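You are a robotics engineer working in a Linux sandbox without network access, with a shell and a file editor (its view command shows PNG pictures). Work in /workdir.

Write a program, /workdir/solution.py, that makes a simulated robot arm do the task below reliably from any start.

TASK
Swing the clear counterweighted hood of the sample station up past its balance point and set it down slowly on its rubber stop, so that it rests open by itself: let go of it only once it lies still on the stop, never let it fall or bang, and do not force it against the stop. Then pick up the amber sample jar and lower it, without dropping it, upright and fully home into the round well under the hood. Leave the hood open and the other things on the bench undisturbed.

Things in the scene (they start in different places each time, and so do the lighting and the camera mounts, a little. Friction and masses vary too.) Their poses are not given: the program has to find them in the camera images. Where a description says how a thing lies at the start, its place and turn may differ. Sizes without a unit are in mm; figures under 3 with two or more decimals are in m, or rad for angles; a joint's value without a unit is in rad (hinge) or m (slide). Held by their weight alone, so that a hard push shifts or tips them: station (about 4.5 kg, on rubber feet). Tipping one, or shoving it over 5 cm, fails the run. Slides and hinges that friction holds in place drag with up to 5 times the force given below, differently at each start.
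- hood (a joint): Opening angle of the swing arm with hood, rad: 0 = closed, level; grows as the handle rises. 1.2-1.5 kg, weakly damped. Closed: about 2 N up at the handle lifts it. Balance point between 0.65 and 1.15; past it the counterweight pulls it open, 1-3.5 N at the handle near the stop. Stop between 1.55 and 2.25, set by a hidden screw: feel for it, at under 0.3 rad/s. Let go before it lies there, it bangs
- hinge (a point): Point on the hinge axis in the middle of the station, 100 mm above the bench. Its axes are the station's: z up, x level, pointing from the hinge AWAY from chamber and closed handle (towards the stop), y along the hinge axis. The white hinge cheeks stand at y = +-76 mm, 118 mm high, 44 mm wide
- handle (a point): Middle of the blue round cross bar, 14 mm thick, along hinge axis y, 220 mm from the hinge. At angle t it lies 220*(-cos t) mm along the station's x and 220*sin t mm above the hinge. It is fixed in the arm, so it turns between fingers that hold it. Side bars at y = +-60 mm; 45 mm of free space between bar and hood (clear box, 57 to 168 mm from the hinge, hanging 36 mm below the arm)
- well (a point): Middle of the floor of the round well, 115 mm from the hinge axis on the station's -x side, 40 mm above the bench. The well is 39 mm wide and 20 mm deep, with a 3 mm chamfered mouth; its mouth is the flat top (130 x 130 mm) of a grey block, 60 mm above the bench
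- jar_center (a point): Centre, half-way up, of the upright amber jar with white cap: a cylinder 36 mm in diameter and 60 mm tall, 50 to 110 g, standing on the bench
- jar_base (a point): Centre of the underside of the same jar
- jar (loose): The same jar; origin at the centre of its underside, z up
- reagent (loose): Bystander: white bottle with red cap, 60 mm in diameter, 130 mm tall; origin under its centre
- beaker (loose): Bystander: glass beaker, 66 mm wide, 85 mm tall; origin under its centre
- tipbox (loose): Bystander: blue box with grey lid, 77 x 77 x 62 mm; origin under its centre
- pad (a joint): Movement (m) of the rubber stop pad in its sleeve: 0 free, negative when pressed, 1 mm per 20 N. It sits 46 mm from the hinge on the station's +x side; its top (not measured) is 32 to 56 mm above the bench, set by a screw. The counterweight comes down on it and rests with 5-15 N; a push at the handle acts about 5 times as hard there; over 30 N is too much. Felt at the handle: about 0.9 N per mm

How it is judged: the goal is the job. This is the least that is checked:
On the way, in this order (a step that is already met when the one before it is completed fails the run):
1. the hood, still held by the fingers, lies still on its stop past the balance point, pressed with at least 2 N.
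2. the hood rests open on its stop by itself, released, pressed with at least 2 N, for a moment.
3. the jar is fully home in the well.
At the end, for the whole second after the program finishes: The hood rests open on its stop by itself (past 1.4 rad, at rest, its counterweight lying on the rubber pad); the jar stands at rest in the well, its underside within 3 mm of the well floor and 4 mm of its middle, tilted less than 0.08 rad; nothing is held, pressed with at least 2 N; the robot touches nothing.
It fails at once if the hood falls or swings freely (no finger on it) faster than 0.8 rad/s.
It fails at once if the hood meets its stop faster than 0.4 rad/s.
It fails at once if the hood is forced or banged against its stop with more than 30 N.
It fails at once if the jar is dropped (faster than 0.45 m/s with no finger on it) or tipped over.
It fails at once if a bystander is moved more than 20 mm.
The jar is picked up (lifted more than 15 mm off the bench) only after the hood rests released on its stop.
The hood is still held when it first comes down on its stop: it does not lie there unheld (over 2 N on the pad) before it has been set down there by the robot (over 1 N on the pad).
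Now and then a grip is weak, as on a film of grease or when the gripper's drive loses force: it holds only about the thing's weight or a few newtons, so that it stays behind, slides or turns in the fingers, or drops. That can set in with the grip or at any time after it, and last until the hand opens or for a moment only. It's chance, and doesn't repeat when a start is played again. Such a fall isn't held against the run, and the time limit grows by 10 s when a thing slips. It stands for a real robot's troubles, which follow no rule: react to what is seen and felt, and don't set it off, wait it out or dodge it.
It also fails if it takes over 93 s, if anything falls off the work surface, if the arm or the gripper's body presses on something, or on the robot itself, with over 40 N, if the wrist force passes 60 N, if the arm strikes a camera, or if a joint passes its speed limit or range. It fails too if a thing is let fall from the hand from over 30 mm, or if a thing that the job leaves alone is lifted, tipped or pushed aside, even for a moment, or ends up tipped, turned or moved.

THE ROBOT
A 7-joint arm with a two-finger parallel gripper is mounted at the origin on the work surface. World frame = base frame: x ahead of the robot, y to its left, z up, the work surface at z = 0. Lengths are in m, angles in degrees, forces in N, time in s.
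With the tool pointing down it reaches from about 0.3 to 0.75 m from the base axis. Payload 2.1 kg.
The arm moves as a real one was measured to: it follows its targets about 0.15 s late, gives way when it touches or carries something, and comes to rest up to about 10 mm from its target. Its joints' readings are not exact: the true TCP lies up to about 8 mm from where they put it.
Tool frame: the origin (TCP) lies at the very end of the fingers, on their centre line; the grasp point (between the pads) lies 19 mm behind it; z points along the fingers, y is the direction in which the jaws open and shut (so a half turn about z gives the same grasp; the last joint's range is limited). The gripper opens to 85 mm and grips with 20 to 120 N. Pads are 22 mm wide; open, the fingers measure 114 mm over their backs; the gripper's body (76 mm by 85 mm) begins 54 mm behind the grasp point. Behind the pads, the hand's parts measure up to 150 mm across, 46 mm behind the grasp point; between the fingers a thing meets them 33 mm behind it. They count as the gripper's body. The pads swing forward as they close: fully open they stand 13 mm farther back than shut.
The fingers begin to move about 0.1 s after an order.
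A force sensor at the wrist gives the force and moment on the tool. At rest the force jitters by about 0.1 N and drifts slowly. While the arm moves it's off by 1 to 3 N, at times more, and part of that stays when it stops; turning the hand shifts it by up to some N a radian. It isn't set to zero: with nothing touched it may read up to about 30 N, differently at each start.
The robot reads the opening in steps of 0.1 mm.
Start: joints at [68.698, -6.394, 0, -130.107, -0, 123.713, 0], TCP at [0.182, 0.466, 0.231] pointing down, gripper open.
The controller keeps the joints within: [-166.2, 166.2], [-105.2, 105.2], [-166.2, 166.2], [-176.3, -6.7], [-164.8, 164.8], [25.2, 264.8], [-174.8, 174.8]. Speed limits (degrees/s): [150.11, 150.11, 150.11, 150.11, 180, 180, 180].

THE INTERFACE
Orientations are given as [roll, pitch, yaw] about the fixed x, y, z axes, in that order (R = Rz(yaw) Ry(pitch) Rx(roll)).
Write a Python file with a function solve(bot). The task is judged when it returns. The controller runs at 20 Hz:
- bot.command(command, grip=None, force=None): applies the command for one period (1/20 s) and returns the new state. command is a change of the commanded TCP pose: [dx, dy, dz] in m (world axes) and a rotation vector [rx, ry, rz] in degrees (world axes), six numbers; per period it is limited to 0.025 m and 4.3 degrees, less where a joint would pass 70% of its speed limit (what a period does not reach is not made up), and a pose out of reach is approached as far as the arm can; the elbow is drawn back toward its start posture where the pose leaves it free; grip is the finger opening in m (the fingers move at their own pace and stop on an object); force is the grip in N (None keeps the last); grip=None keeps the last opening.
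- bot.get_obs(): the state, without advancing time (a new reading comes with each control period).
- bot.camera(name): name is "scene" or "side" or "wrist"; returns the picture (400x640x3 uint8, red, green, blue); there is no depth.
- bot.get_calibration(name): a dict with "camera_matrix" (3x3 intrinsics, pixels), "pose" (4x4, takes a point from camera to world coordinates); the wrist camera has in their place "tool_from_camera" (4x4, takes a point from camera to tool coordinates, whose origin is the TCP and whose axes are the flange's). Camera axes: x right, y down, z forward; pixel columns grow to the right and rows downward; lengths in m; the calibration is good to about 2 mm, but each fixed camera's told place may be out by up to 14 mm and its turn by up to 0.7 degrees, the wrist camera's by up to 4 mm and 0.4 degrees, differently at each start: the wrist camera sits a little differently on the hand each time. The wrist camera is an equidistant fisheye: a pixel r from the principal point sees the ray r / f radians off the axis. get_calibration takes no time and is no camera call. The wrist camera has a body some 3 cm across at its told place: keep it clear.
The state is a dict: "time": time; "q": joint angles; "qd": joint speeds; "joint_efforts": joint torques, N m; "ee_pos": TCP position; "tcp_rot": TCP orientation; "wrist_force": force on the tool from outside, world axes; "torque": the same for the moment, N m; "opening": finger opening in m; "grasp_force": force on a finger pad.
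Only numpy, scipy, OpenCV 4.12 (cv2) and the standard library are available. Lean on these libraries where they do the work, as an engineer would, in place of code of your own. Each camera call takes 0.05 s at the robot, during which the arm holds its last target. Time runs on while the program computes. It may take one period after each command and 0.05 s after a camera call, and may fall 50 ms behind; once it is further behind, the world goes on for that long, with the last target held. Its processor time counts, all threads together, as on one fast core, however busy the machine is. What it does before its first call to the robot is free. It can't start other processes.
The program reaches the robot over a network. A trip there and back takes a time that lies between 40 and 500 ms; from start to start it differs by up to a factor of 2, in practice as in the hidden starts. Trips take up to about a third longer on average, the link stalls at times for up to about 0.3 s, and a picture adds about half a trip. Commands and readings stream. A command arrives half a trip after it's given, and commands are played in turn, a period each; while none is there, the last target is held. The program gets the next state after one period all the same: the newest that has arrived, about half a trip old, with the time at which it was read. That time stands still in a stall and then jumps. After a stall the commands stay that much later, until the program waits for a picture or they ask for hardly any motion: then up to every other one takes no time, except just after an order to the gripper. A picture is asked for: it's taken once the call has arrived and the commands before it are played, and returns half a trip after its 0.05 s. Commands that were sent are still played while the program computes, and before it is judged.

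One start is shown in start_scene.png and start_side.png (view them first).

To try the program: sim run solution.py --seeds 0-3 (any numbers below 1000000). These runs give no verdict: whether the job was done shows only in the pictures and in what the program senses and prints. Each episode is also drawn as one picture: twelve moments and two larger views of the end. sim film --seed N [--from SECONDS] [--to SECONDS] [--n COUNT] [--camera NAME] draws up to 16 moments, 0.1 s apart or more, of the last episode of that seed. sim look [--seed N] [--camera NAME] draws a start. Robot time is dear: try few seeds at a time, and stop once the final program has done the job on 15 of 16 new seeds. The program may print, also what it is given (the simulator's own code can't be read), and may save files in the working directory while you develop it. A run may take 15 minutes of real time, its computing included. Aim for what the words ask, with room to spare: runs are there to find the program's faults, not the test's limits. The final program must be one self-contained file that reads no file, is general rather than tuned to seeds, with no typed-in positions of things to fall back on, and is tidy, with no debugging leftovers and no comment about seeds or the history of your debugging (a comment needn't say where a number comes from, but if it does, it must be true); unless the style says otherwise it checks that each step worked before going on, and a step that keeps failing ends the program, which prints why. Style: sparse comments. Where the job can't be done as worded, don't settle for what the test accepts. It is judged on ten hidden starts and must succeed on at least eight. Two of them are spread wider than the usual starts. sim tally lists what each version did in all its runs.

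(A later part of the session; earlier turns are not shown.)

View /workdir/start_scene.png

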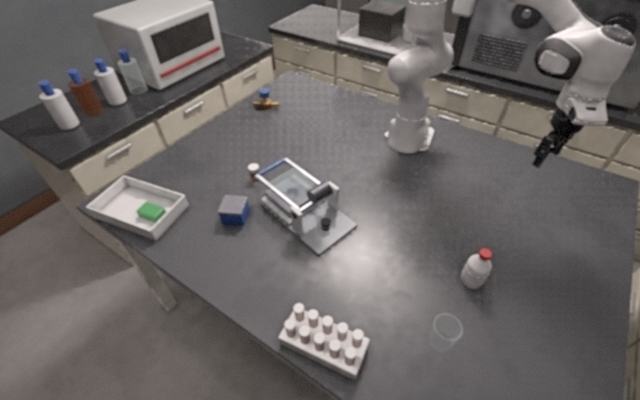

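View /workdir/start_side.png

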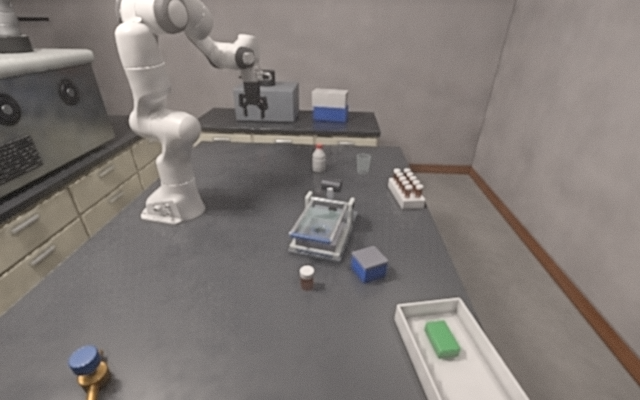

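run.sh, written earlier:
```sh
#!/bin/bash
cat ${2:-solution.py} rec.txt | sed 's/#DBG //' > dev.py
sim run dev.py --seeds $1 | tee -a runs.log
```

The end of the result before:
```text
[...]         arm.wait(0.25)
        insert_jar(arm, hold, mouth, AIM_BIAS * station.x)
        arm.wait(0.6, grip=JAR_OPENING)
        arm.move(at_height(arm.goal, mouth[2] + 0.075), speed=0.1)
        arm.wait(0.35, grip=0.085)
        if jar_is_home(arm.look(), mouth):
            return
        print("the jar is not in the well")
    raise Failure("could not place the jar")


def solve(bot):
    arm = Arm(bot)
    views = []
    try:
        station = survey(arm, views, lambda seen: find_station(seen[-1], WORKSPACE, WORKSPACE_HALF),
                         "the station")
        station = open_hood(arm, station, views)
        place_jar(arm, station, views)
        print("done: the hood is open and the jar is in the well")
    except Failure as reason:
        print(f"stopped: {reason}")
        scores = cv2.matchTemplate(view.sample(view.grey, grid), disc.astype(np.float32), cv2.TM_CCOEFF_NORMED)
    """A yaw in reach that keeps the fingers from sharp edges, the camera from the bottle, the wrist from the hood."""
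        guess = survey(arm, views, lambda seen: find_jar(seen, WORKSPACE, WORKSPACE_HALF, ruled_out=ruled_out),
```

```bash
cd /workdir && cat work.py && cat run.sh
```

```text
"""Open the station's hood onto its stop, then set the amber jar into the well."""
import copy
from collections import deque
from functools import cached_property

import cv2
import numpy as np
from scipy.optimize import least_squares
from scipy.spatial.transform import Rotation as Rot

DT = 0.05
UP = np.array([0.0, 0.0, 1.0])
LEVEL = np.array([1.0, 1.0, 0.0])

HINGE_Z, HANDLE_RADIUS, BAR = 0.100, 0.220, 0.014
WELL_OFFSET, MOUTH_Z, WELL_DEPTH, CHAMFER = 0.115, 0.060, 0.020, 0.003
RING_RADIUS, BLOCK_HALF = 0.027, 0.065  # a blue ring marks the mouth of the well
JAR_RADIUS, JAR_HEIGHT, AMBER_HEIGHT = 0.018, 0.060, 0.044
AMBER_RED, CAP_RED = 0.08, 0.62  # least redness of the jar's glass and of the bottle's cap

WORKSPACE, WORKSPACE_HALF = np.array([0.5, 0.0, 0.0]), 0.54
VIEWPOINTS = [(0.50, -0.10), (0.60, -0.20), (0.42, -0.25), (0.56, 0.15)]
SAFE_Z = 0.39
SHOULDER_Z, WRIST_OFFSET, MIN_STRETCH, MAX_STRETCH = 0.333, 0.088, 0.30, 0.68
WRIST_DEPTH = 0.28  # behind the fingertips; the wrist moment refers to this point
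YAW_RANGE = 2.35  # of the hand from the arm's plane, within the last joint's limit

BAR_DEPTH = 0.021  # of the handle behind the fingertips
BAR_SHIFT, BAR_OPENING, STANDOFF = 0.016, 0.038, 0.085
ALIGNED_FROM = 1.38
POSTURES = [(lean, lag) for lean in (-0.3, -0.15, 0, 0.15, 0.3, 0.45, 0.55) for lag in (0, 0.35)]
SWING_RATE, FEEL_RATE = 0.25, 0.042  # rad/s
FEEL_FROM, FEEL_TO = 1.44, 2.40
SEATED_LOAD = 2.2  # N at the handle, about 10 N on the pad
JAR_GRASP_Z, JAR_GRASP_DEPTH = 0.046, 0.013  # above the jar's base, behind the fingertips
JAR_OPENING, HOVER = 0.07, 0.11
LEAN = 0.32  # an upright hand in the well would press the forearm against the open hood
AIM_BIAS = 0.0015  # the camera places the well about this much too far from the hinge


class Failure(Exception):
    pass


def heading(yaw):
    return np.stack([np.cos(yaw), np.sin(yaw), 0 * yaw], axis=-1)


def pointing_down(yaw):
    return Rot.from_euler("xyz", [np.pi, 0, yaw])


def leaning(yaw, lean=LEAN):
    return Rot.from_euler("xyz", [np.pi, -lean, yaw])


def out_of_reach(pos, rot):
    """How much too far from the shoulder, or too close to it, the wrist is at a tool pose."""
    axis = rot.apply(UP)
    span = pos - WRIST_DEPTH * axis - SHOULDER_Z * UP
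    stretch = np.hypot(np.linalg.norm(np.cross(span, axis)) - WRIST_OFFSET, span @ axis)
    return max(0.0, stretch - MAX_STRETCH, MIN_STRETCH - stretch)


def at_height(point, z):
    return np.array([point[0], point[1], z])


def smoothstep(u):
    u = np.clip(u, 0, 1)
    return u * u * (3 - 2 * u)


def beyond(value, band):
    return value - np.clip(value, -band, band)


def plane(centre, half, step):
    n = round(half / step)
    x, y = np.meshgrid(np.arange(-n, n + 1) * step, np.arange(-n, n + 1) * step)
    return centre + np.dstack([x, y, 0 * x])


class Station:
    def __init__(self, hinge, yaw):
        self.hinge, self.yaw = hinge, yaw
        self.x, self.y = heading(yaw), heading(yaw + np.pi / 2)
        self.mouth = at_height(hinge - WELL_OFFSET * self.x, MOUTH_Z)

    def radial(self, angle):
        return -np.cos(angle) * self.x + np.sin(angle) * UP

    def tangent(self, angle):
        return np.sin(angle) * self.x + np.cos(angle) * UP

    def handle(self, angle):
        return self.hinge + HANDLE_RADIUS * self.radial(angle)

    def hand(self, angle, standoff=0.0, posture=None):
        """Tool pose at the handle: untilted among the things on the bench, later turning with the hood."""
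        lean, lag = posture or self.posture
        tilt = smoothstep(angle / ALIGNED_FROM) * (angle - lag - np.pi / 2)
        rot = Rot.from_rotvec(tilt * self.y) * leaning(self.yaw - np.pi / 2, lean)
        return self.handle(angle) + BAR_SHIFT * self.y + rot.apply([0, 0, BAR_DEPTH - standoff]), rot

    @cached_property
    def posture(self):
        """The lean towards the robot and the lag behind the hood that best keep the whole arc in reach."""
        def cost(posture):
            strain = max(out_of_reach(*self.hand(angle, standoff, posture))
                         for angle in np.linspace(0, 2.28, 7) for standoff in (0, 0.05))
            return 30 * strain + abs(posture[0]) + 0.25 * posture[1]

        return min(POSTURES, key=cost)

    def over_block(self, point):
        return np.abs(np.array([self.x, self.y]) @ (point - self.mouth)).max() < BLOCK_HALF


# Vision

class View:
    """A wrist picture and the pose it was taken from."""

    def __init__(self, image, matrix, pose):
        self.focal, self.centre = np.diag(matrix)[:2], matrix[:2, 2]
        self.axes, self.eye = pose[:3, :3], pose[:3, 3]
        coarse = image[::8, ::8].reshape(-1, 3) + 1.0
        tint = np.median(coarse / coarse.mean(1, keepdims=True), axis=0)
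        r, g, b = cv2.split((image / tint).astype(np.float32))
        self.grey = (r + g + b) / 3
        self.blue = (b - (r + g) / 2) / (self.grey + 10)
        self.red = cv2.GaussianBlur((r - g) / (self.grey + 30), (0, 0), 0.7)

    def as_seen_from(self, other):
        view = copy.copy(self)
        view.axes, view.eye = other.axes, other.eye
        return view

    def project(self, points):
        p = (points - self.eye) @ self.axes
        r = np.hypot(p[..., :1], p[..., 1:2]) + 1e-9
        return p[..., :2] / r * np.arctan2(r, p[..., 2:]) * self.focal + self.centre

    def rays(self, pixels):
        d = (pixels - self.centre) / self.focal
        a = np.linalg.norm(d, axis=1, keepdims=True)
        return np.hstack([d * np.sinc(a / np.pi), np.cos(a)]) @ self.axes.T

    def sample(self, channel, points):
        pixels = self.project(points).astype(np.float32)
        return cv2.remap(channel, pixels, None, cv2.INTER_LINEAR, borderMode=cv2.BORDER_REPLICATE)


def match_ring(view, guess, reach):
    half = 36
    grid = plane(guess, reach + half * 0.001, 0.001)
    r = np.linalg.norm(plane(np.zeros(3), half * 0.001, 0.001), axis=2)
    ring = (np.abs(r - RING_RADIUS) < 0.003).astype(np.float32)
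    blue = view.sample(view.blue, grid).clip(0, 0.3)
    _, score, _, (col, row) = cv2.minMaxLoc(cv2.matchTemplate(blue, ring, cv2.TM_CCOEFF_NORMED))
    return score, grid[row + half, col + half]


def find_ring(view, guess):
    """Centre of the ring, which may be partly hidden, at the height of the guess."""
    score, centre = match_ring(view, guess, 0.022)
    if score < 0.35:
        return None
    outward = heading(np.linspace(0, 2 * np.pi, 60, endpoint=False))
    radii = RING_RADIUS + np.linspace(-0.007, 0.007, 57)
    for _ in range(2):
        blue = view.sample(view.blue, centre + outward[:, None] * radii[:, None])
        floor = np.maximum(blue[:, :4].mean(1), blue[:, -4:].mean(1))[:, None]
        contrast = blue.max(1, keepdims=True) - floor
        seen = contrast[:, 0] > max(0.05, 0.4 * np.percentile(contrast, 85))
        if seen.sum() < 15:
            return None
        weight = ((blue - floor)[seen] / contrast[seen] - 0.3).clip(0, 0.4)
        points = centre + outward[seen] * (weight @ radii / weight.sum(1))[:, None]
        fit = least_squares(lambda c: np.linalg.norm(points[:, :2] - c, axis=1) - RING_RADIUS,
                            centre[:2], loss="cauchy", f_scale=0.0007, x_scale=0.001)
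        centre = at_height(fit.x, guess[2])
    return centre


def find_station(view, centre, reach):
    """The closed station: a blue bar with the blue ring behind it."""
    step = max(0.001, reach / 270)
    grid = plane(at_height(centre, HINGE_Z), reach, step)
    mask = (view.sample(view.blue, grid) > 0.25).astype(np.uint8)
    mask = cv2.morphologyEx(mask, cv2.MORPH_CLOSE, np.ones((3, 3)))
    best, station = 0.45, None
    for contour in cv2.findContours(mask, cv2.RETR_EXTERNAL, cv2.CHAIN_APPROX_NONE)[0]:
        middle, size, turn = cv2.minAreaRect(contour)
        if not (0.105 < max(size) * step < 0.145 and 0.006 < min(size) * step < 0.028):
            continue
        bar = grid[0, 0] + np.r_[middle, 0] * step
        across = np.radians(turn + 90 * (size[0] > size[1]))
        for yaw in (across, across - np.pi):
            candidate = Station(bar + HANDLE_RADIUS * heading(yaw), yaw)
            score, _ = match_ring(view, candidate.mouth, 0.015)
            if score > best:
                best, station = score, candidate
    return station


def find_hood_angle(view, station):
    angles = np.arange(-0.1, FEEL_TO + 0.1, 0.005)
    bars = np.array([station.handle(a) for a in angles])
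    facing = np.sum((view.eye - bars) * (bars - station.hinge), axis=1) > 0
    along = np.linspace(-0.045, 0.045, 19)[:, None] * station.y
    cover = (view.sample(view.blue, bars[:, None] + along) > 0.25).mean(1) * facing
    if cover.max() < 0.6:
        return None
    return float(np.median(angles[cover > 0.85 * cover.max()]))


def amber_evidence(view, base):
    """From 0 to 1, how well amber shows under a cap; at least middling from above, where little can."""
    towards = view.eye - base
    least = 0.7 if np.hypot(*towards[:2]) < 0.35 * towards[2] else 0.0
    side = JAR_RADIUS * heading(np.arctan2(towards[1], towards[0]) + np.linspace(-0.9, 0.9, 7))
    red = view.sample(view.red, base + side + np.array([0.012, 0.020, 0.028])[:, None, None] * UP)
    return np.clip(1.5 * np.mean(red > AMBER_RED), least, 1) if red.max() < CAP_RED else 0.0


def find_jar(views, centre, reach, least=0.4, ruled_out=()):
    """Rough base of a jar that stands at the height of centre: a white disc with amber under it."""
    step, half = 0.002, 14
    grid = plane(centre + JAR_HEIGHT * UP, reach + half * step, step)
    disc = np.linalg.norm(plane(np.zeros(3), half * step, step), axis=2) < JAR_RADIUS
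    best, found = least, None
    for view in views:
        scores = cv2.matchTemplate(view.sample(view.grey, grid), disc.astype(np.float32), cv2.TM_CCOEFF_NORMED)
        for _ in range(12):
            _, score, _, (col, row) = cv2.minMaxLoc(scores)
            cv2.circle(scores, (col, row), half, 0, -1)
            base = at_height(grid[row + half, col + half], centre[2])
            if np.linalg.norm(base) > 0.8 or any(np.linalg.norm(base - p) < 0.04 for p in ruled_out):
                continue
            score = score ** 2 * amber_evidence(view, base)
            #DBG if score > 0.15: print('   cand', base, round(score, 2))
            if score > best:
                best, found = score, base
    return found


def amber_outline(view, base):
    count, labels, stats, middles = cv2.connectedComponentsWithStats((view.red > AMBER_RED).astype(np.uint8))
    expected = view.project(base + 0.015 * UP)
    blobs = [(np.linalg.norm(middles[k] - expected), k) for k in range(1, count)
             if stats[k, cv2.CC_STAT_AREA] > 120]
    if not blobs or min(blobs)[0] > 70:
        return None
    blob = (labels == min(blobs)[1]).astype(np.uint8)
    level = np.median(view.red[blob > 0]) / 2
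    blob = cv2.dilate(blob, np.ones((7, 7)))
    x, y, w, h = cv2.boundingRect(blob)
    fine = cv2.resize((view.red * blob)[y:y + h, x:x + w], None, fx=4, fy=4)
    contours = cv2.findContours((fine > level).astype(np.uint8), cv2.RETR_EXTERNAL, cv2.CHAIN_APPROX_NONE)[0]
    return (max(contours, key=len)[::4, 0] + 0.5) / 4 - 0.5 + [x, y]


def fit_jar(view, base, free, height=AMBER_HEIGHT, least=0.6):
    """Fit an upright jar to the amber outline, moving its base along the axes named in free."""
    outline = amber_outline(view, base)
    if outline is None:
        return None
    rays = view.rays(outline)
    slope = rays[:, :2] / rays[:, 2:]
    axes = np.eye(3)[["xyz".index(name) for name in free]]

    def misfit(shift):
        p = base + shift @ axes
        low, rise = view.eye[:2] + slope * (p[2] - view.eye[2]) - p[:2], slope * height
        u = np.clip(-np.sum(low * rise, 1) / np.sum(rise * rise, 1), 0, 1)
        outside_body = np.linalg.norm(low + u[:, None] * rise, axis=1) - JAR_RADIUS
        behind_cap = JAR_RADIUS - np.linalg.norm(low + rise, axis=1)
        return 1000 * np.maximum(outside_body, behind_cap)

    # Start from the outline's centroid, and only then discount the outliers.
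    seen = view.eye[:2] + slope.mean(0) * (base[2] + height / 2 - view.eye[2])
    near = (view.eye - base)[:2] / np.linalg.norm((view.eye - base)[:2])
    shift = axes @ np.r_[seen - 0.6 * JAR_RADIUS * near - base[:2], 0]
    for loss in ("soft_l1", "cauchy"):
        fit = least_squares(misfit, shift, loss=loss, f_scale=0.5, x_scale=0.001, max_nfev=30)
        shift = fit.x
    #DBG print('   fit', free, base + shift @ axes, shift, np.mean(np.abs(fit.fun) < 2).round(2))
    return base + shift @ axes if np.mean(np.abs(fit.fun) < 2) > least else None


def bottle_cap_points(views):
    """Where the red cap of the bottle, the one tall bystander, was seen."""
    grid = plane(at_height(WORKSPACE, 0.125), WORKSPACE_HALF, 0.004)
    return np.vstack([grid[view.sample(view.red, grid) > CAP_RED] for view in views])


def clear_yaw(view, station, base, bottle):
    """A yaw in reach that keeps the fingers from sharp edges, the camera from the bottle, the wrist from the hood."""
    yaws = station.yaw + np.radians(np.arange(-125, 60, 5))
    yaws = yaws[yaws < np.arctan2(base[1], base[0]) + YAW_RANGE]

    def crowding(points, back, half_across, half_along):
        across = beyond((points - base) @ heading(yaws).T + back, half_across)
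        along = beyond((points - base) @ heading(yaws + np.pi / 2).T, half_along)
        return np.clip(1 - np.hypot(across, along) / 0.04, 0, None).sum(0)

    grid = plane(base + 0.05 * UP, 0.11, 0.001)
    edges = grid[cv2.Canny(view.sample(view.grey, grid).clip(0, 255).astype(np.uint8), 70, 110) > 0]
    edges = edges[np.linalg.norm((edges - base) * LEVEL, axis=1) > 0.034]
    cost = crowding(edges, 0.01, 0.025, 0.06) + 3 * crowding(bottle, 0.08, 0.05, 0.03)
    cost += 2000 * np.array([out_of_reach(base + 0.08 * UP, leaning(yaw)) for yaw in yaws])
    wrists = base - WRIST_DEPTH * np.sin(LEAN) * heading(yaws)
    cost += 2000 * ((wrists - station.hinge) @ station.x + 0.23).clip(0)
    return yaws[np.argmin(cost + 8 * np.abs(yaws - station.yaw))]


def carry_height(bottle, start, end):
    """Height of the jar's base on the way: low, unless the bottle may be near the path."""
    path = np.linspace(start, end, 20)
    clear = len(bottle) and np.linalg.norm((bottle[:, None] - path) * LEVEL, axis=2).min() > 0.09
    return 0.11 if clear else 0.165


# Motion

class Arm:
    """Follows a goal pose; trimming removes the error that joint friction leaves."""

    def __init__(self, bot):
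        self.bot = bot
        self.lens = bot.get_calibration("wrist")
        self.time = None
        self.read(bot.get_obs())
        self.goal, self.goal_rot = self.pos, self.rot
        self.trail = deque([self.goal], maxlen=6)  # the oldest is where the lagging arm is due

    def read(self, state):
        self.fresh, self.time = state["time"] != self.time, state["time"]
        self.pos = np.array(state["ee_pos"])
        self.rot = Rot.from_euler("xyz", state["tcp_rot"], degrees=True)
< truncated lines 343-410 >
        image = self.bot.camera("wrist")
        self.read(self.bot.get_obs())
        if np.linalg.norm(self.goal - self.pos) > 0.03:  # the goal was out of reach
            self.goal, self.goal_rot = self.pos, self.rot
        tool = np.eye(4)
        tool[:3, :3], tool[:3, 3] = self.rot.as_matrix(), self.pos
        return View(image, self.lens["camera_matrix"], tool @ self.lens["tool_from_camera"])


def survey(arm, views, find, what):
    """Look down from one viewpoint after another until find(views) has an answer."""
    found = find(views) if views else None
    for spot in VIEWPOINTS:
        if found is None:
            arm.move(at_height(spot, SAFE_Z), pointing_down(0), speed=0.3)
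            arm.wait(0.4)
            views.append(arm.look())
            found = find(views)
    if found is None:
        raise Failure(f"cannot find {what}")
    return found


# The hood

class HandleLost(Exception):
    pass


class Swing:
    """Guides the gripped handle along its arc, giving way to forces across the arc."""

    def __init__(self, arm, station, angle, zero):
        self.arm, self.station, self.angle, self.zero = arm, station, angle, zero
        self.offset = np.zeros(3)

    def advance(self, rate):
        arm, station = self.arm, self.station
        self.angle += rate * DT
        across = np.array([station.radial(self.angle), station.y])
        strain = across @ (arm.force - self.zero)
        self.offset += 0.001 * DT * beyond(strain, 2.5) @ across
        pos, rot = station.hand(self.angle)
        arm.step(pos + self.offset, rot)
        #DBG DBG.append((arm.time, self.angle, self.pull(), self.moment(), *strain, arm.opening, arm.bot.get_obs()['grasp_force']))
        if arm.opening < BAR / 2 or np.abs(strain).max() > 25:
            raise HandleLost

    def moment(self):
        """The wrist moment as a force at the handle: a quiet signal of a first touch."""
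        return -self.arm.torque @ self.station.y / (WRIST_DEPTH - BAR_DEPTH)

    def pull(self):
        """The hood's pull at the handle, counting the twist that the pads carry."""
        arm, station = self.arm, self.station
        wrist = station.handle(self.angle) - arm.goal_rot.apply((WRIST_DEPTH - BAR_DEPTH) * UP)
        about_hinge = arm.torque + np.cross(wrist - station.hinge, arm.force - self.zero)
        return about_hinge @ station.y / HANDLE_RADIUS

    def turn_to(self, angle):
        rate, direction = 0.0, np.sign(angle - self.angle)
        while (left := direction * (angle - self.angle)) > 0:
            rate = min(rate + 0.02, SWING_RATE, FEEL_RATE + 1.2 * left)
            self.advance(direction * rate)

    def feel_touch(self, pulls):
        """Creep on until the load changes, adding to the record of pulls."""
        moments = [self.moment()] * 16
        while self.angle < FEEL_TO:
            self.advance(FEEL_RATE * self.arm.fresh)
            if self.arm.fresh:
                pulls.append(self.pull())
                moments.append(self.moment())
            kink = np.median(moments[-16:-6]) - max(moments[-2:]) > 0.35
            if len(pulls) > 10 and (kink or np.median(pulls[-28:-7]) - np.mean(pulls[-4:]) > 2.0):
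                return
        raise Failure("felt no stop within the hood's range")

    def set_down(self):
        """Return once the stop carries the hood, and the hood has lain still on it."""
        pulls = []
        while True:
            self.feel_touch(pulls)
            free = np.median(pulls[-28:-7])
            for _ in range(10):
                self.arm.wait(0.35)
                load = free - self.arm.average(self.pull)
                #DBG print('  load', self.arm.time, round(self.angle, 3), round(load, 2))
                if load > SEATED_LOAD:
                    for _ in range(15):
                        self.advance(0.0)
                    return
                if load < 0.6:
                    break
                for _ in range(3):
                    self.advance(FEEL_RATE)


def face_handle(arm, station, angle, views):
    """From a standoff at angle, find the handle and move round to face it."""
    for _ in range(4):
        views.append(arm.look())
        seen = find_hood_angle(views[-1], station)
        if seen is not None and seen < 0.35:  # this far below its balance point it falls shut
            return 0.0
        if seen is not None and abs(seen - angle) < 0.15:
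            return seen
        if seen is None:
            seen = 0.0 if angle < 1.1 else 1.9 if angle < 1.6 else 1.0
        for via in np.linspace(angle, seen, 2 + int(abs(seen - angle) / 0.7))[1:]:
            arm.move(*station.hand(via, STANDOFF))
        arm.wait(0.4)
        angle = seen
    raise Failure("cannot see the handle")


def open_hood(arm, station, views):
    """Returns the station, located more closely."""
    angle = 0.0
    for _ in range(4):
        if angle == 0:
            arm.move(*station.hand(angle, STANDOFF))
            arm.settle(0.004)
            station = find_station(arm.look(), station.handle(0), 0.11) or station
        elif angle > FEEL_FROM:
            angle -= 0.015  # so that closing lifts the hood off the stop rather than pressing it
        arm.move(*station.hand(angle, 0.036), grip=BAR_OPENING)
        arm.settle(0.002)
        swing = Swing(arm, station, angle, arm.force)
        try:
            arm.move(*station.hand(angle), speed=0.06)
            arm.wait(0.25)
            if np.linalg.norm(arm.force - swing.zero) > 8:
                raise HandleLost
            arm.settle(0.002)
            swing.zero = arm.average(lambda: arm.force, 3)
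            if not arm.close_on(BAR, 25):
                raise HandleLost
            #DBG print('held', arm.time, station.hinge, station.yaw, station.posture); arm.look()
            if angle > FEEL_FROM:  # it slipped onto its stop: lift it off and set it down properly
                swing.turn_to(angle - 0.15)
            swing.turn_to(max(FEEL_FROM, angle - 0.06))
            swing.set_down()
            #DBG print('down', arm.time, swing.offset); arm.look()
            seated = True
        except HandleLost:
            print("lost the handle")
            seated = False
        arm.wait(0.6, grip=BAR_OPENING)
        arm.move(*station.hand(swing.angle, STANDOFF), speed=0.1)
        arm.wait(0.4, grip=0.085)
        angle = face_handle(arm, station, swing.angle, views)
        #DBG print('angle', arm.time, angle, swing.angle)
        if seated and angle > FEEL_FROM and abs(angle - swing.angle) < 0.12:
            arm.move(at_height(arm.goal, max(arm.goal[2], SAFE_Z - 0.03)))
            return station
    raise Failure("could not set the hood down on its stop")


# The jar

class Hold:
    """The gripped jar: where its base sits in the hand, and how high the bench seems to be."""

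    def __init__(self, arm, view, base, bench_z):
        self.arm, self.bench_z = arm, bench_z
        self.first_view, self.first_pos, self.first_rot = view, arm.pos, arm.rot
        self.seen = base

    @property
    def offset(self):
        return self.first_rot.inv().apply(self.seen - self.first_pos)

    def base(self):
        return self.arm.pos + self.arm.rot.apply(self.offset)

    def tool_for(self, base):
        return base - self.arm.goal_rot.apply(self.offset)

    def held(self):
        return self.arm.opening > 1.5 * JAR_RADIUS

    def track(self, view):
        """Follow the jar if it slides in the fingers. True if it is seen to sit where it did."""
        base = fit_jar(view.as_seen_from(self.first_view), self.seen, "z") if self.held() else None
        if base is None:
            return False
        firm = abs(base[2] - self.seen[2]) < 0.004
        if not firm:
            self.seen = base
        return firm


def approach_jar(arm, station, views):
    """Find the jar, confirm it from closer by, and hover over it turned clear of its neighbours."""
    ruled_out = []
    for _ in range(4):
        guess = survey(arm, views, lambda seen: find_jar(seen, WORKSPACE, WORKSPACE_HALF, ruled_out=ruled_out),
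                       "the jar standing upright")
        yaw = min(station.yaw, np.arctan2(guess[1], guess[0]) + YAW_RANGE)
        if (arm.goal - station.hinge) @ station.x > -0.13:
            arm.move(at_height(station.mouth - 0.03 * station.x, SAFE_Z), pointing_down(yaw - 0.8))
        arm.move(at_height(guess, 0.23), pointing_down(yaw))
        arm.wait(0.35)
        views.append(arm.look())
        base = find_jar(views[-1:], guess, 0.05, least=0.3)
        if base is not None:
            yaw = clear_yaw(views[-1], station, base, bottle_cap_points(views))
            #DBG print('yaw', yaw, station.yaw, base)
            arm.move(base + HOVER * UP, leaning(yaw), grip=JAR_OPENING)
            return base
        ruled_out.append(guess)
        arm.move(at_height(arm.goal, SAFE_Z))
    raise Failure("cannot find the jar")


def pick_jar(arm, base):
    """Grip the jar under the hand and lift it a little. None, with the hand clear, if that fails."""
    support_z = base[2]
    arm.wait(0.35)
    base = fit_jar(arm.look(), base, "xyz")
    if base is None or abs(base[2] - support_z) > 0.025:
        return None
    base[2] = np.clip(base[2], support_z - 0.008, support_z + 0.014)
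    if arm.lower(base + JAR_GRASP_Z * UP + arm.goal_rot.apply(JAR_GRASP_DEPTH * UP), 0.07):
        arm.settle(0.002, LEVEL)
        if arm.close_on(2 * JAR_RADIUS, 60):
            view = arm.look()
            gripped = fit_jar(view, base, "xy")
            hold = Hold(arm, view, base if gripped is None else gripped, base[2] - support_z)
            arm.move(arm.goal + 0.022 * UP)
            arm.wait(0.3)
            #DBG print('lifted', arm.time, hold.offset, hold.base())
            if hold.track(arm.look()):
                return hold
            print("the jar slips")
            if hold.held():
                arm.lower(at_height(arm.goal, hold.tool_for(base)[2]), 0.02)
    arm.wait(0.5, grip=JAR_OPENING)
    arm.move(at_height(arm.goal, support_z + HOVER))
    return None


def press_home(arm, hold, mouth):
    """Lower the jar into the well, yielding to its rim and walls. True if it reaches the floor."""
    zero = arm.average(lambda: np.r_[arm.force, arm.torque], 3)
    target, give, pressing = hold.tool_for(mouth), np.zeros(3), 0
    for _ in range(200):
        force, torque = arm.force - zero[:3], arm.torque - zero[3:]
        above_floor = hold.base()[2] - (mouth[2] - WELL_DEPTH)
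        seated = above_floor < 0.007
        pressing = pressing + 1 if force[2] > 3 else 0
        if not hold.held() or above_floor < -0.007 or pressing > (5 if seated else 50):
            break
        if above_floor < WELL_DEPTH - 2 * CHAMFER:
            give += 0.001 * DT * beyond(force, 0.7) * LEVEL * (not seated)
        elif force[2] > 2:
            lever = arm.rot.apply(hold.offset + WRIST_DEPTH * UP)
            side = np.cross(UP, torque - np.cross(lever, force))  # towards the touching edge
            give -= 0.002 * DT * side / max(np.linalg.norm(side), 0.06)
        give *= 0.003 / max(np.linalg.norm(give), 0.003)
        rate = 0.011 * np.clip((5 - force[2]) / 4, -0.5, 1)
        arm.step(at_height(target + give, arm.goal[2] - rate * DT), trim=1.3 * LEVEL)
        #DBG INS.append((arm.time, *force, *(1000 * (arm.pos - hold.tool_for(mouth))[:2]), 1000 * above_floor))
    #DBG print('press', arm.time, above_floor, force, give)
    for _ in range(20):  # a pressing hand would spring down as it lets go
        if arm.force[2] - zero[2] < 2.5:
            break
        arm.step(arm.goal + 0.015 * DT * UP)
    arm.goal = at_height(arm.goal, arm.pos[2])
    return seated


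def insert_jar(arm, hold, mouth, bias):
    """Seat the held jar in the well, unless it leaves the hand first."""
    for _ in range(3):
        for height, speed in ((0.036, 0.04), (0.019, 0.02)):
            if not hold.held():
                return
            arm.lower(hold.tool_for(mouth + bias + height * UP), speed)
            arm.settle(0.003, LEVEL)
            view = arm.look()
            hold.track(view)
            ring = find_ring(view, mouth)
            #DBG print('ring', arm.time, ring, hold.base() - mouth)
            mouth = mouth if ring is None else ring
        if not hold.held() or ring is not None and press_home(arm, hold, mouth + bias):
            return
        print("the jar did not go in")
        arm.move(hold.tool_for(mouth + 0.055 * UP), speed=0.05)
        arm.wait(0.3)
    raise Failure("the jar does not go into the well")


def jar_is_home(view, mouth):
    ring = find_ring(view, mouth)
    if ring is None:
        return False
    jar = fit_jar(view, ring - CHAMFER * UP, "xy", AMBER_HEIGHT - WELL_DEPTH + CHAMFER, least=0.4)
    return jar is not None and np.linalg.norm((jar - ring) * LEVEL) < 0.005


def approach_fallen_jar(arm, station):
    """Hover over a jar that has slipped from the hand, onto the block or the bench."""
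    arm.move(at_height(station.mouth - 0.03 * station.x, 0.25))
    arm.wait(0.35)
    base = find_jar([arm.look()], station.mouth, BLOCK_HALF)
    if base is not None and station.over_block(base):
        arm.move(base + HOVER * UP, grip=JAR_OPENING)
        return base
    arm.move(at_height(arm.goal, SAFE_Z))
    return approach_jar(arm, station, [])


def place_jar(arm, station, views):
    for attempt in range(3):
        base = approach_fallen_jar(arm, station) if attempt else approach_jar(arm, station, views)
        for _ in range(3):
            if (hold := pick_jar(arm, base)) is not None:
                break
        else:
            raise Failure("cannot get a firm grip on the jar")
        mouth = station.mouth + hold.bench_z * UP
        height = hold.bench_z + carry_height(bottle_cap_points(views), base, mouth)
        arm.move(at_height(arm.goal, hold.tool_for(height * UP)[2]), speed=0.12)
        rot = leaning(station.yaw)
        arm.move(at_height(mouth, height) - rot.apply(hold.offset), rot, speed=0.14)
        arm.wait(0.25)
        insert_jar(arm, hold, mouth, AIM_BIAS * station.x)
        #DBG arm.look()
        arm.wait(0.6, grip=JAR_OPENING)
        arm.move(at_height(arm.goal, mouth[2] + 0.075), speed=0.1)
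        arm.wait(0.35, grip=0.085)
        if jar_is_home(arm.look(), mouth):
            return
        print("the jar is not in the well")
    raise Failure("could not place the jar")


def solve(bot):
    arm = Arm(bot)
    views = []
    try:
        station = survey(arm, views, lambda seen: find_station(seen[-1], WORKSPACE, WORKSPACE_HALF),
                         "the station")
        station = open_hood(arm, station, views)
        place_jar(arm, station, views)
        print("done: the hood is open and the jar is in the well")
    except Failure as reason:
        print(f"stopped: {reason}")
#!/bin/bash
cat ${2:-solution.py} rec.txt | sed 's/#DBG //' > dev.py
sim run dev.py --seeds $1 | tee -a runs.log
```

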